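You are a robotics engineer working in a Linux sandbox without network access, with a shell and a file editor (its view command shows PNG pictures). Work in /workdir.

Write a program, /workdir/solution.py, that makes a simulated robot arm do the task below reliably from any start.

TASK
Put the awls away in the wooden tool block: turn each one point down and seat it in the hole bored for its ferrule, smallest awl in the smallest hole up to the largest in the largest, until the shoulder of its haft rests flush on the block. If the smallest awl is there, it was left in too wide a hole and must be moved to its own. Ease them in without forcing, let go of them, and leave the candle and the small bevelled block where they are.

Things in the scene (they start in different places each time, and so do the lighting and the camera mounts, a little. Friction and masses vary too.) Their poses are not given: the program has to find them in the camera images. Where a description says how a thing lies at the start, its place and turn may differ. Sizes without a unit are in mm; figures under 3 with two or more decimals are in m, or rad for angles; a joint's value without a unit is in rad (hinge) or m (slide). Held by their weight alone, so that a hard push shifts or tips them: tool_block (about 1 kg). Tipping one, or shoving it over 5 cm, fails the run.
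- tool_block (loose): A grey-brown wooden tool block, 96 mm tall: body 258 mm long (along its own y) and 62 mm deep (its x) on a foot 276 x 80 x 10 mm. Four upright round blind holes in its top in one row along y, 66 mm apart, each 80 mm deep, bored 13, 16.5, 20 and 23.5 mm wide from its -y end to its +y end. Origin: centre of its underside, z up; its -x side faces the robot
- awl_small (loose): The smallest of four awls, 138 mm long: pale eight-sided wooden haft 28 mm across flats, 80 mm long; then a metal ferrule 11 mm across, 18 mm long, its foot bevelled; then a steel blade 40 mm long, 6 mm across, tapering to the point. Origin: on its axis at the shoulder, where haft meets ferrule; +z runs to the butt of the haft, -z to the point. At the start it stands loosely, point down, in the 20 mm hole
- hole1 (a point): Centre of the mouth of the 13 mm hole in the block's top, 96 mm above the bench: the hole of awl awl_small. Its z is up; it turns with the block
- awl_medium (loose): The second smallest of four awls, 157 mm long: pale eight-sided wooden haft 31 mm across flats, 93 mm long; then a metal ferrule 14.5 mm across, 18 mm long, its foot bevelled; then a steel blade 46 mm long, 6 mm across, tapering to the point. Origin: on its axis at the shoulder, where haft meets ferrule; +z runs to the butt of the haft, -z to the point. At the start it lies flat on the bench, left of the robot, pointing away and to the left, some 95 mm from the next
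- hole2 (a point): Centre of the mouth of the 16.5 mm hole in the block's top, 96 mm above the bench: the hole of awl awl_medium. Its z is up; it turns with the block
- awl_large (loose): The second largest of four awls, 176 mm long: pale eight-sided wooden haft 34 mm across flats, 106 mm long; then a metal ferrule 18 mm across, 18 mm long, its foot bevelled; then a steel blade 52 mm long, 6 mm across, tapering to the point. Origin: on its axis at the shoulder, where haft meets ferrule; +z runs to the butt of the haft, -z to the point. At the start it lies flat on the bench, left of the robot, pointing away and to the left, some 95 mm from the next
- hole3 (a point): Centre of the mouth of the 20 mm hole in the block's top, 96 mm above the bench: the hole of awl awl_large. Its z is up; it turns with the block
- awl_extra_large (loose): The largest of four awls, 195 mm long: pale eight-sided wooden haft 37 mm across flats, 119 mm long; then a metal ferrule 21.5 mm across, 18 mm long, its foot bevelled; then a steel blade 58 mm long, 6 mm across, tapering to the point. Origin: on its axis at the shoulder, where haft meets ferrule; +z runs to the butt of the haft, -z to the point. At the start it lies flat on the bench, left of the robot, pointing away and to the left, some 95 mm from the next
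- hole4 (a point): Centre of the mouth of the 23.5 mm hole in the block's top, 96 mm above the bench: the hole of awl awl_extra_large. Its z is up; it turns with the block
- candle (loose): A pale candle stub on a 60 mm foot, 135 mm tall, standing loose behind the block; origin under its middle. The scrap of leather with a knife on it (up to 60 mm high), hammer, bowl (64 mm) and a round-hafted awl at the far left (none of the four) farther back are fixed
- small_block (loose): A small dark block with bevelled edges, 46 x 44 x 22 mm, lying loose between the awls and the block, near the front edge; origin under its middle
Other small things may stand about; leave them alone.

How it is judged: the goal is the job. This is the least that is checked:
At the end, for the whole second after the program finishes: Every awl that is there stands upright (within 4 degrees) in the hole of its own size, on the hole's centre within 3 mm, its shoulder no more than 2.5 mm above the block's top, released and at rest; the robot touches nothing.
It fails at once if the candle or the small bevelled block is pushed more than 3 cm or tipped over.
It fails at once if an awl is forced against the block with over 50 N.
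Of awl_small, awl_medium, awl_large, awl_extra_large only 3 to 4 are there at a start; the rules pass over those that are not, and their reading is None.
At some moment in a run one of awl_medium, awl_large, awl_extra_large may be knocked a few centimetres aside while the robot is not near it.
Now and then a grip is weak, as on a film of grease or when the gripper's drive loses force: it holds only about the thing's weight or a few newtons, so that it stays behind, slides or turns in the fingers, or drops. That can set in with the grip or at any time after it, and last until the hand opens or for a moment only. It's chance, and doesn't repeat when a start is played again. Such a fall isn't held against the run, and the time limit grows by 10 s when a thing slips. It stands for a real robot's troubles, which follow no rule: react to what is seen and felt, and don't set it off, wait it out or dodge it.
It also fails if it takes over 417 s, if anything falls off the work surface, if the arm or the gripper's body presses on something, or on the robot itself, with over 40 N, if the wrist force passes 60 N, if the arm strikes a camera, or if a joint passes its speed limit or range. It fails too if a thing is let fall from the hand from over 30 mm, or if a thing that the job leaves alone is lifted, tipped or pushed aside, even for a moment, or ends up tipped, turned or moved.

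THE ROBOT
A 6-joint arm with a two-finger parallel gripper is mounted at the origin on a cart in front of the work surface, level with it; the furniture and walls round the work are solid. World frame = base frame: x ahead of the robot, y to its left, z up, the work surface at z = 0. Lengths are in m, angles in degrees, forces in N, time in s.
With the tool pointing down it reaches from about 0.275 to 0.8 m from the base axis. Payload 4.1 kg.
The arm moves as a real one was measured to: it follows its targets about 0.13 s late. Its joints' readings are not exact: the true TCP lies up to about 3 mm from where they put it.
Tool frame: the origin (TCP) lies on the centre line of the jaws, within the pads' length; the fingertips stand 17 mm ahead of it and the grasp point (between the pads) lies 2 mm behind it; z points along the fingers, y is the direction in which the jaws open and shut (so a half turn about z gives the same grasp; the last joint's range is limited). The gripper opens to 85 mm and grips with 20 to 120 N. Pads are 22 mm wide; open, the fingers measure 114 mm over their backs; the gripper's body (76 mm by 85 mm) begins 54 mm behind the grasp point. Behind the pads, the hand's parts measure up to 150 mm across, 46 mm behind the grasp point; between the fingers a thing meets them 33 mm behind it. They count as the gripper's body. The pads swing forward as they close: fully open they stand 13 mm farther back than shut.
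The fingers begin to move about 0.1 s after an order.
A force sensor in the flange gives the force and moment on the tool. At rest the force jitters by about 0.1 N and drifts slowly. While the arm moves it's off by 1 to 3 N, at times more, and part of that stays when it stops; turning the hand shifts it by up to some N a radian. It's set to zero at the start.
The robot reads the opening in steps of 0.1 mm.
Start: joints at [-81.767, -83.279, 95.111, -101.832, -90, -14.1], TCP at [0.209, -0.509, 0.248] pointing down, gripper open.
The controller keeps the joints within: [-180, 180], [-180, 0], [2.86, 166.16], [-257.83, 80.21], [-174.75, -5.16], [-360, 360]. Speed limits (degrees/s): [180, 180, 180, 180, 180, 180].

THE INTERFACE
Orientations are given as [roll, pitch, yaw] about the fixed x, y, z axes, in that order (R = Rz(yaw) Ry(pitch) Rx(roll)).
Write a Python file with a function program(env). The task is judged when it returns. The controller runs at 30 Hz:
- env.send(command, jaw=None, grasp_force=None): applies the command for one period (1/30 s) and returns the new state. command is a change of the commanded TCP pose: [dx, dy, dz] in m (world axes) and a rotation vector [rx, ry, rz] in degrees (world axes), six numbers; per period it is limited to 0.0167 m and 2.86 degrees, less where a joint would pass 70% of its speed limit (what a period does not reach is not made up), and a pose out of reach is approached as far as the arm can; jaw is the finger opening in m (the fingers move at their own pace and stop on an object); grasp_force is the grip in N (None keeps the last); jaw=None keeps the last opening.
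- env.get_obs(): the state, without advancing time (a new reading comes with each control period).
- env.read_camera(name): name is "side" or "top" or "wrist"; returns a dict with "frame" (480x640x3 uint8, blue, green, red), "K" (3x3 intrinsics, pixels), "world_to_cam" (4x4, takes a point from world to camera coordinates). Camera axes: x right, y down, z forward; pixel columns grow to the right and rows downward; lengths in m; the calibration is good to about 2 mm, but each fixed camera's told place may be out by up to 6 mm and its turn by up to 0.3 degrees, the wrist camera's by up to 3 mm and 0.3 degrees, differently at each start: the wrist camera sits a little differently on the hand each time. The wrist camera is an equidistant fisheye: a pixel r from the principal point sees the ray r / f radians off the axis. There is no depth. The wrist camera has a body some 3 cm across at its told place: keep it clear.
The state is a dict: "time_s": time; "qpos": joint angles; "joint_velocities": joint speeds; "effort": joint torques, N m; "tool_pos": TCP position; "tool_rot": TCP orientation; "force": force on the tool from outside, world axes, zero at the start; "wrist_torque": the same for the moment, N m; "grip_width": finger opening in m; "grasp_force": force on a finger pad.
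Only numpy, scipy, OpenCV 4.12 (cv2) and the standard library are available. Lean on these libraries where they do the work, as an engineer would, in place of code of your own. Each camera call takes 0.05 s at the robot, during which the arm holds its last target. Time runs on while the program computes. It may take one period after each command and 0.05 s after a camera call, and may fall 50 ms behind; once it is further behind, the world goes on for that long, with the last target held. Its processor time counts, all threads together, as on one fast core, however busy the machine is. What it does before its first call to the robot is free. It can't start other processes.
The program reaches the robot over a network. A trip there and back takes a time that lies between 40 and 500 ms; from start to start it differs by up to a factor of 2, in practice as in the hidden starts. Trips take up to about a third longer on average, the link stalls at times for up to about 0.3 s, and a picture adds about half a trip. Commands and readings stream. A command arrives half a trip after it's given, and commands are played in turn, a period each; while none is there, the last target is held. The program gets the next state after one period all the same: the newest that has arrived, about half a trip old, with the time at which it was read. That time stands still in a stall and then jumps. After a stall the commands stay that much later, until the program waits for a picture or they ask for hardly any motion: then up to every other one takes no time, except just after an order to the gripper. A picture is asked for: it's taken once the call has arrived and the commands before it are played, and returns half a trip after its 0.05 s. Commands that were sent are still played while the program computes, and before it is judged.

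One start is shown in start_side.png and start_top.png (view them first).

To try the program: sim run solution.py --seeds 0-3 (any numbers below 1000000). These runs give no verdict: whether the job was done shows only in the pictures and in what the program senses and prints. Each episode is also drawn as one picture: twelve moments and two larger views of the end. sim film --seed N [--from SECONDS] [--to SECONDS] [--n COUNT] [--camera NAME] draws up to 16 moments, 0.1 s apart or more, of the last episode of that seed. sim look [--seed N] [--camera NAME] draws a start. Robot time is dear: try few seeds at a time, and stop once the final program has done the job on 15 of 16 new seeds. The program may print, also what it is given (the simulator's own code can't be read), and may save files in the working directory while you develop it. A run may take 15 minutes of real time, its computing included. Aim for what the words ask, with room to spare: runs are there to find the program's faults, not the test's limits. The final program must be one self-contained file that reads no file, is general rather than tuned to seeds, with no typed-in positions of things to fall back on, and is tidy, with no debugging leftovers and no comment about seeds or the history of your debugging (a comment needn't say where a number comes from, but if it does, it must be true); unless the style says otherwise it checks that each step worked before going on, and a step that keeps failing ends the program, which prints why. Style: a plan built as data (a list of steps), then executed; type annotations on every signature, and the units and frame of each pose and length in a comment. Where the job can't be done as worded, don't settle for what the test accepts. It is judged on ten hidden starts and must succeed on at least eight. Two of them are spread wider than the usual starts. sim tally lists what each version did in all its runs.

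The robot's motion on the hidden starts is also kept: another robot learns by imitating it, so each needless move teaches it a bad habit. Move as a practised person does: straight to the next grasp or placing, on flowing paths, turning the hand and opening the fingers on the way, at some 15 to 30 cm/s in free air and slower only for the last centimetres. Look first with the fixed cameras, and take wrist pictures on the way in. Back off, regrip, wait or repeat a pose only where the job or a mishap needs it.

View /workdir/start_side.png

View /workdir/start_top.png

```bash
cd /workdir; ls -la; sim --help; sim run --help; sim look --help; sim film --help; nproc; python3 -V; python3 -c "import scipy,numpy;print(scipy.__version__,numpy.__version__)"
```

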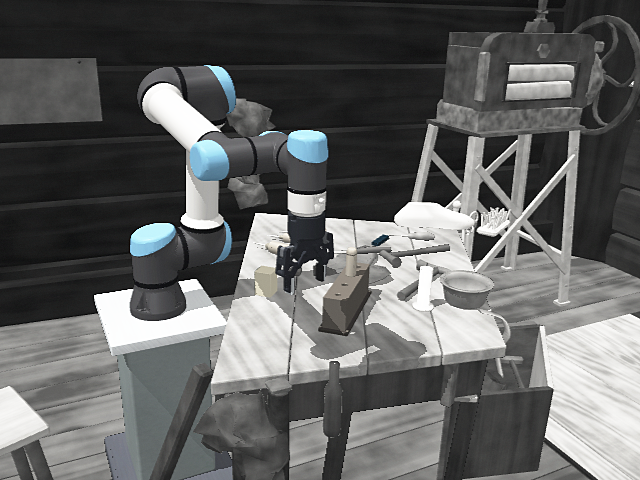

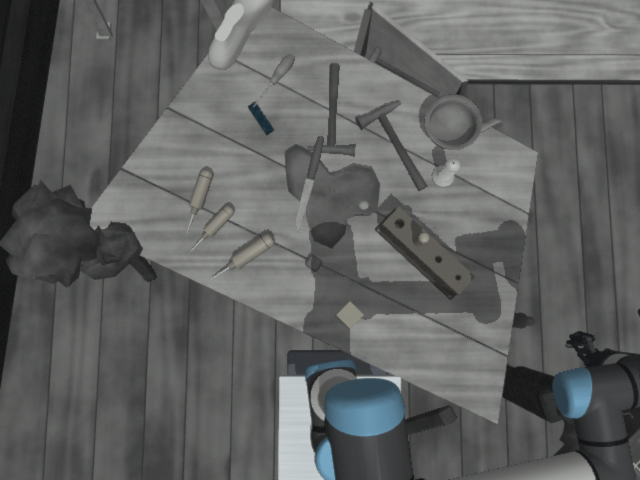

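```text
total 852
drwxr-xr-x  3 agent agent   4096 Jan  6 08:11 .
drwxr-xr-x 23 root  root    4096 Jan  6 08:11 ..
drwxr-xr-x  2 agent agent   4096 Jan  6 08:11 pics
-rw-r--r--  1 agent agent 474322 Jan  1  1970 start_side.png
-rw-r--r--  1 agent agent 384441 Jan  1  1970 start_top.png
usage: sim [-h] {run,look,film,tally} ...

positional arguments:
  {run,look,film,tally}

options:
  -h, --help            show this help message and exit
usage: sim run [-h] [--seeds SEEDS] [--film] program

positional arguments:
  program

options:
  -h, --help     show this help message and exit
  --seeds SEEDS
  --film
usage: sim look [-h] [--seed SEED] [--camera CAMERA]

options:
  -h, --help       show this help message and exit
  --seed SEED
  --camera CAMERA
usage: sim film [-h] [--seed SEED] [--from START] [--to STOP] [--n N]
                [--camera CAMERA]

options:
  -h, --help       show this help message and exit
  --seed SEED
  --from START
  --to STOP
  --n N
  --camera CAMERA
4
Python 3.13.15
1.16.1 2.3.5
```

```bash
cd /workdir; for s in 0 1 2 3 4 5; do sim look --seed $s --camera top; done; sim look --seed 0 --camera wrist; ls pics; sim tally
mkdir -p d; cat > probe.py <<'E'
import numpy as np, cv2, pickle, time, os
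def program(env):
    o=env.get_obs(); print(o)
    out={}
    for n in ['top','side','wrist']:
        c=env.read_camera(n); out[n]=c
        print(n,c['K'],c['world_to_cam'],np.linalg.inv(c['world_to_cam'])[:3,3],env.get_obs()['time_s'], c.keys())
    out['obs']=o
    i=0
    while os.path.exists(f'd/p{i}.pkl'): i+=1
    pickle.dump(out,open(f'd/p{i}.pkl','wb'))
E
sim run probe.py --seeds 0
```

```text
picture: /workdir/pics/look_1.png
picture: /workdir/pics/look_2.png
picture: /workdir/pics/look_3.png
picture: /workdir/pics/look_4.png
picture: /workdir/pics/look_5.png
picture: /workdir/pics/look_6.png
picture: /workdir/pics/look_7.png
look_1.png
look_2.png
look_3.png
look_4.png
look_5.png
look_6.png
look_7.png
no runs yet
seed 0: ran (2.47 s)
  peaks (forces smoothed over 0.04 s; joint_speed as a share of its limit): {'wrist_N': 0.04, 'joint_speed': 0.0}
  printed:
    {'time_s': 0.0, 'qpos': array([ -81.76680694,  -83.27941552,   95.11145236, -101.83155975,
            -90.00021046,  -14.1009497 ]), 'joint_velocities': array([ 0.08131838, -0.04855474, -0.11352668, -0.10054131, -0.0938408 ,
           -0.0079765 ]), 'effort': array([ 3.78609748e-03, -2.80056871e+01, -2.26837619e+01, -2.51851522e+00,
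            8.82410945e-04,  1.49335707e-03]), 'tool_pos': array([ 0.20900292, -0.50871915,  0.24830186]), 'tool_rot': array([ 1.79999912e+02,  5.13988903e-04, -6.76658572e+01]), 'force': array([0., 0., 0.]), 'wrist_torque': array([-4.54392508e-05, -6.39344776e-04,  3.86746304e-04]), 'grasp_force': 0.0, 'grip_width': 0.085396}
    top [[522.60951112   0.         331.57243444]
     [  0.         522.60951112 240.56202971]
     [  0.           0.           1.        ]] [[ 0.00266349 -0.99999483  0.00179992  0.02351603]
     [-0.99453767 -0.00283676 -0.10433974  0.50440263]
     [ 0.10434431 -0.00151218 -0.99454008  1.34695983]
     [ 0.          0.          0.          1.        ]] [0.36103719 0.02698362 1.39219246] 0.2667 dict_keys(['frame', 'K', 'world_to_cam'])
    side [[614.74467698   0.         319.70075823]
     [  0.         614.74467698 249.53083974]
     [  0.           0.           1.        ]] [[ 0.88537998 -0.46434614 -0.02202174 -0.42430719]
     [-0.183568   -0.30570587 -0.93426265  0.1681067 ]
     [ 0.42708908  0.83121993 -0.35590495  1.68216979]
     [ 0.          0.          0.          1.        ]] [-0.31190425 -1.54388726  0.74640439] 0.675 dict_keys(['frame', 'K', 'world_to_cam'])
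    wrist [[412.67983983   0.         316.6557338 ]
     [  0.         412.67983983 243.6800963 ]
     [  0.           0.           1.        ]] [[-9.25249084e-01 -3.79360161e-01  5.08462926e-06  1.00670456e-02]
     [-3.63803737e-01  8.87311189e-01  2.83417881e-01  4.91301432e-01]
     [-1.07521965e-01  2.62230285e-01 -9.58996509e-01  5.34658141e-01]
     [ 0.00000000e+00  0.00000000e+00  0.00000000e+00  1.00000000e+00]] [ 0.24553932 -0.57232178  0.37349163] 1.0417 dict_keys(['frame', 'K', 'world_to_cam'])
1 run
```

```bash
cd /workdir; python3 -c "
import cv2,numpy as np
I=[cv2.imread(f'pics/look_{i}.png') for i in range(1,8)]
print([i.shape for i in I])
cv2.imwrite('m.png',np.vstack([np.hstack(I[0:2]),np.hstack(I[2:4]),np.hstack(I[4:6])]))"
```

View /workdir/m.png

View /workdir/pics/look_7.png

```text
[(480, 640, 3), (480, 640, 3), (480, 640, 3), (480, 640, 3), (480, 640, 3), (480, 640, 3), (480, 640, 3)]
```

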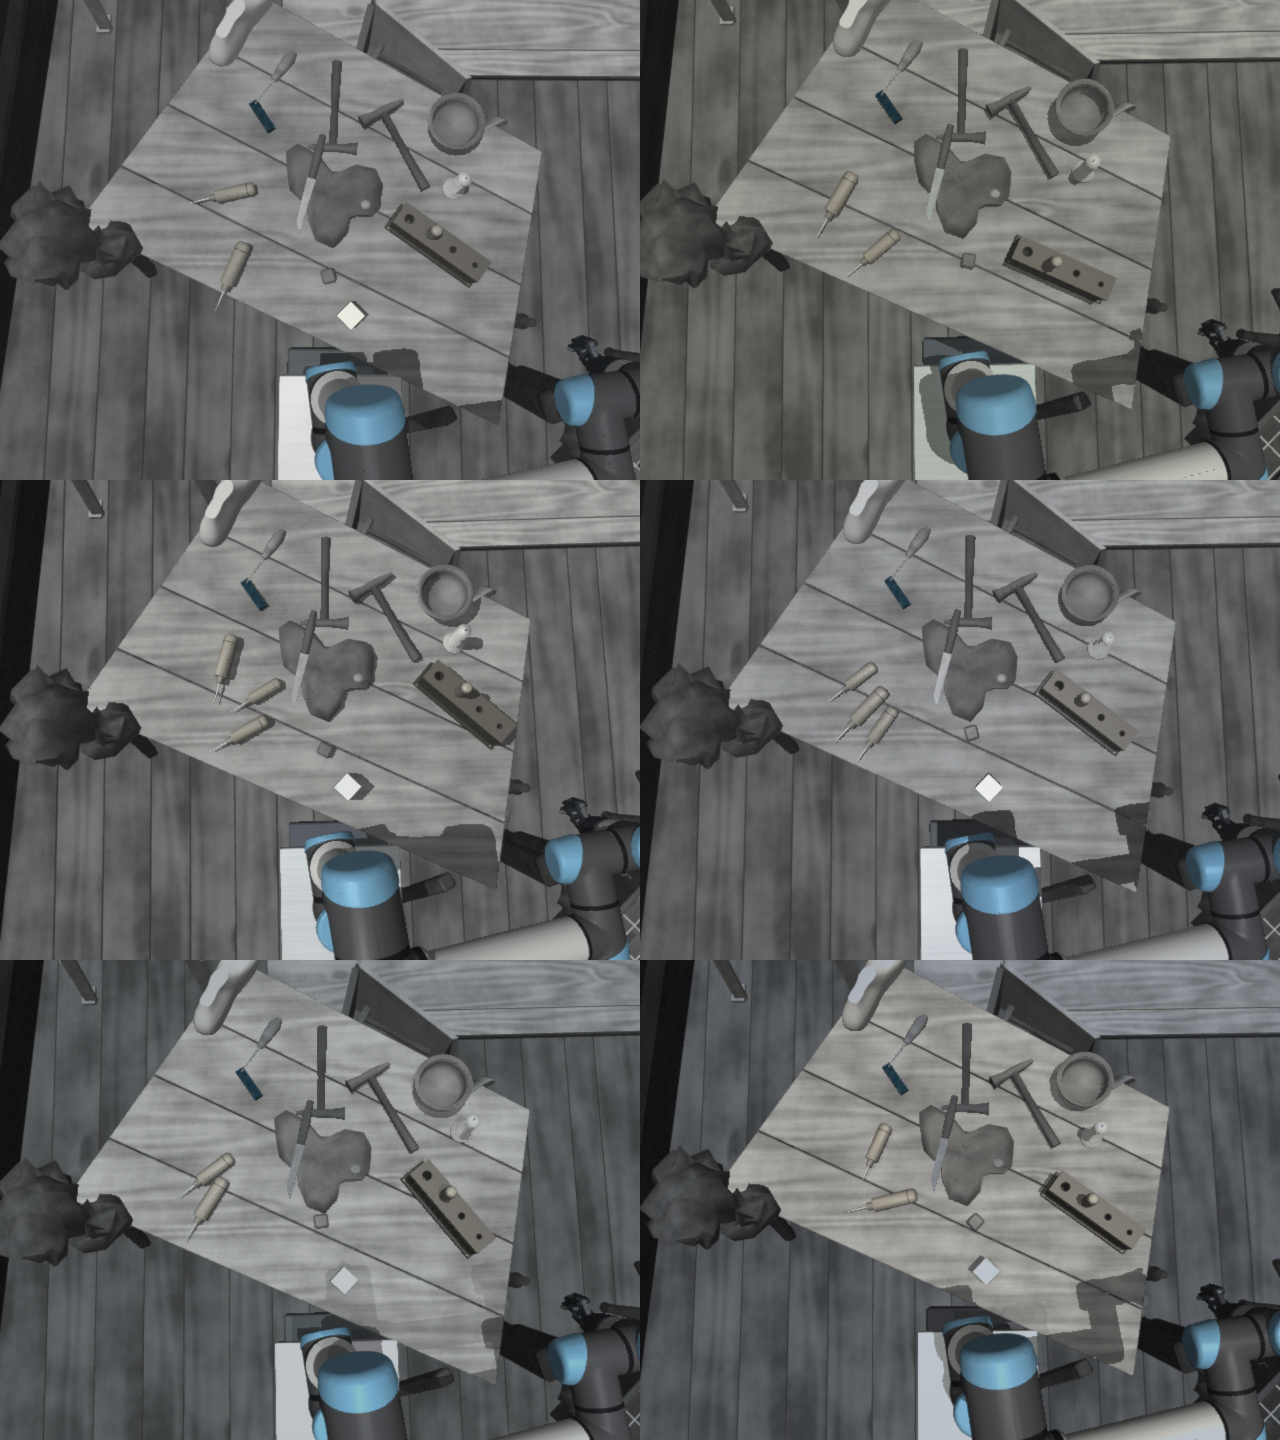

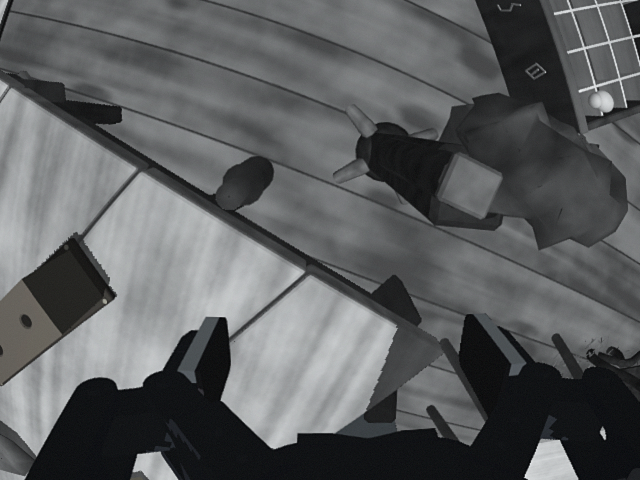

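```bash
cd /workdir; mkdir -p looks; for s in $(seq 0 47); do f=$(sim look --seed $s --camera top | awk '{print $2}'); mv $f looks/top_$s.png; done; python3 -c "
import cv2,numpy as np
I=[cv2.imread(f'looks/top_{i}.png')[120:360,120:560] for i in range(6,30)]
cv2.imwrite('m.png',np.vstack([np.hstack(I[k:k+4]) for k in range(0,24,4)]))
I=[cv2.resize(cv2.imread(f'looks/top_{i}.png')[150:310,160:320],None,fx=4,fy=4,interpolation=cv2.INTER_CUBIC) for i in (3,4)]+[cv2.resize(cv2.imread(f'looks/top_{i}.png')[150:310,370:530],None,fx=4,fy=4,interpolation=cv2.INTER_CUBIC) for i in (2,4)]
cv2.imwrite('m2.png',np.vstack([np.hstack(I[:2]),np.hstack(I[2:])]))
"
```

View /workdir/m.png

View /workdir/m2.png

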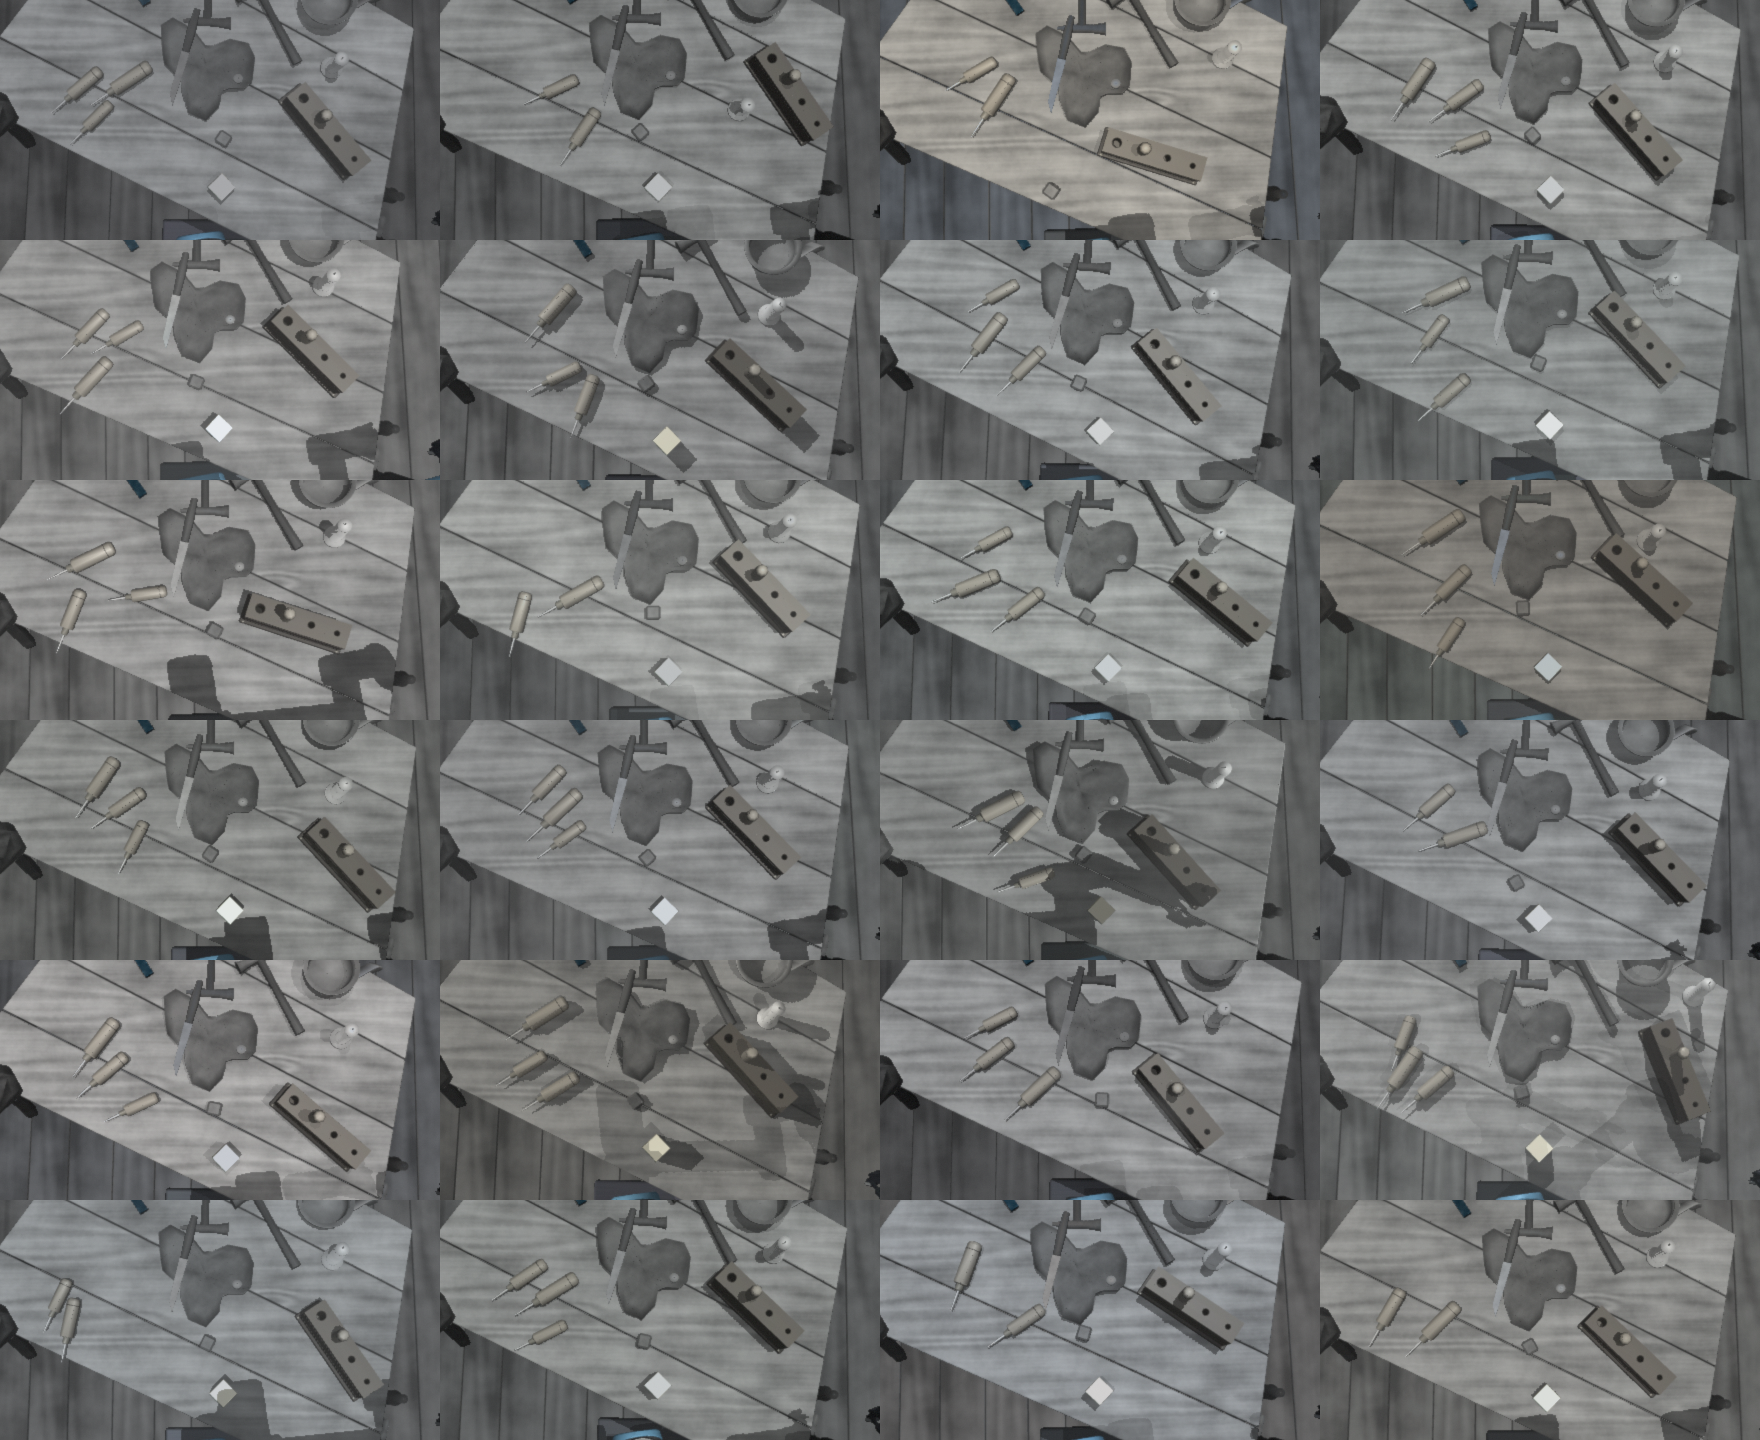

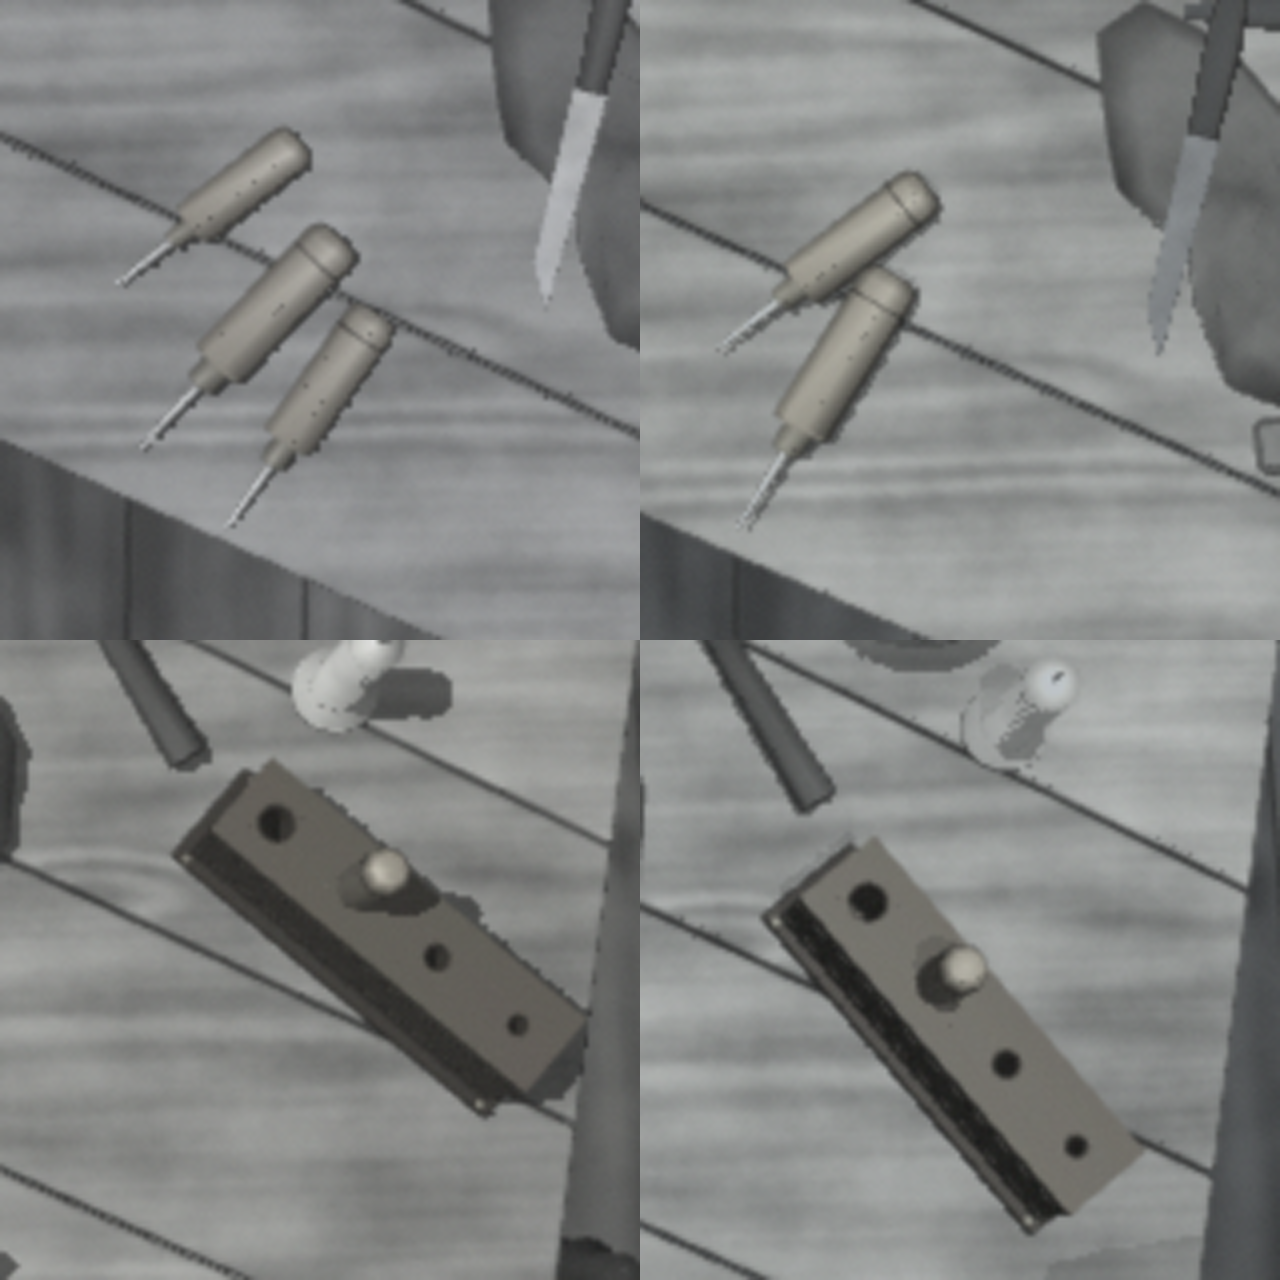

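```bash
cd /workdir; cat > t1.py <<'E'
import cv2,numpy as np
def ch(i):
    f=cv2.GaussianBlur(cv2.imread(f'looks/top_{i}.png').astype(np.float32),(0,0),0.7)[120:360,120:560]
    c=np.log((f[...,2]+2)/(f[...,0]+2))
    c-=np.median(c[40:160,40:300])
    return np.clip(100+c*600,0,255).astype(np.uint8)
I=[ch(i) for i in (0,4,7,8,11,17,20,23,25,26,28,5)]
cv2.imwrite('m.png',np.vstack([np.hstack(I[k:k+3]) for k in range(0,12,3)]))
I=[cv2.imread(f'looks/top_{i}.png')[120:360,120:560] for i in range(30,48)]
cv2.imwrite('m2.png',np.vstack([np.hstack(I[k:k+3]) for k in range(0,18,3)]))
E
python3 t1.py
```

View /workdir/m.png

View /workdir/m2.png

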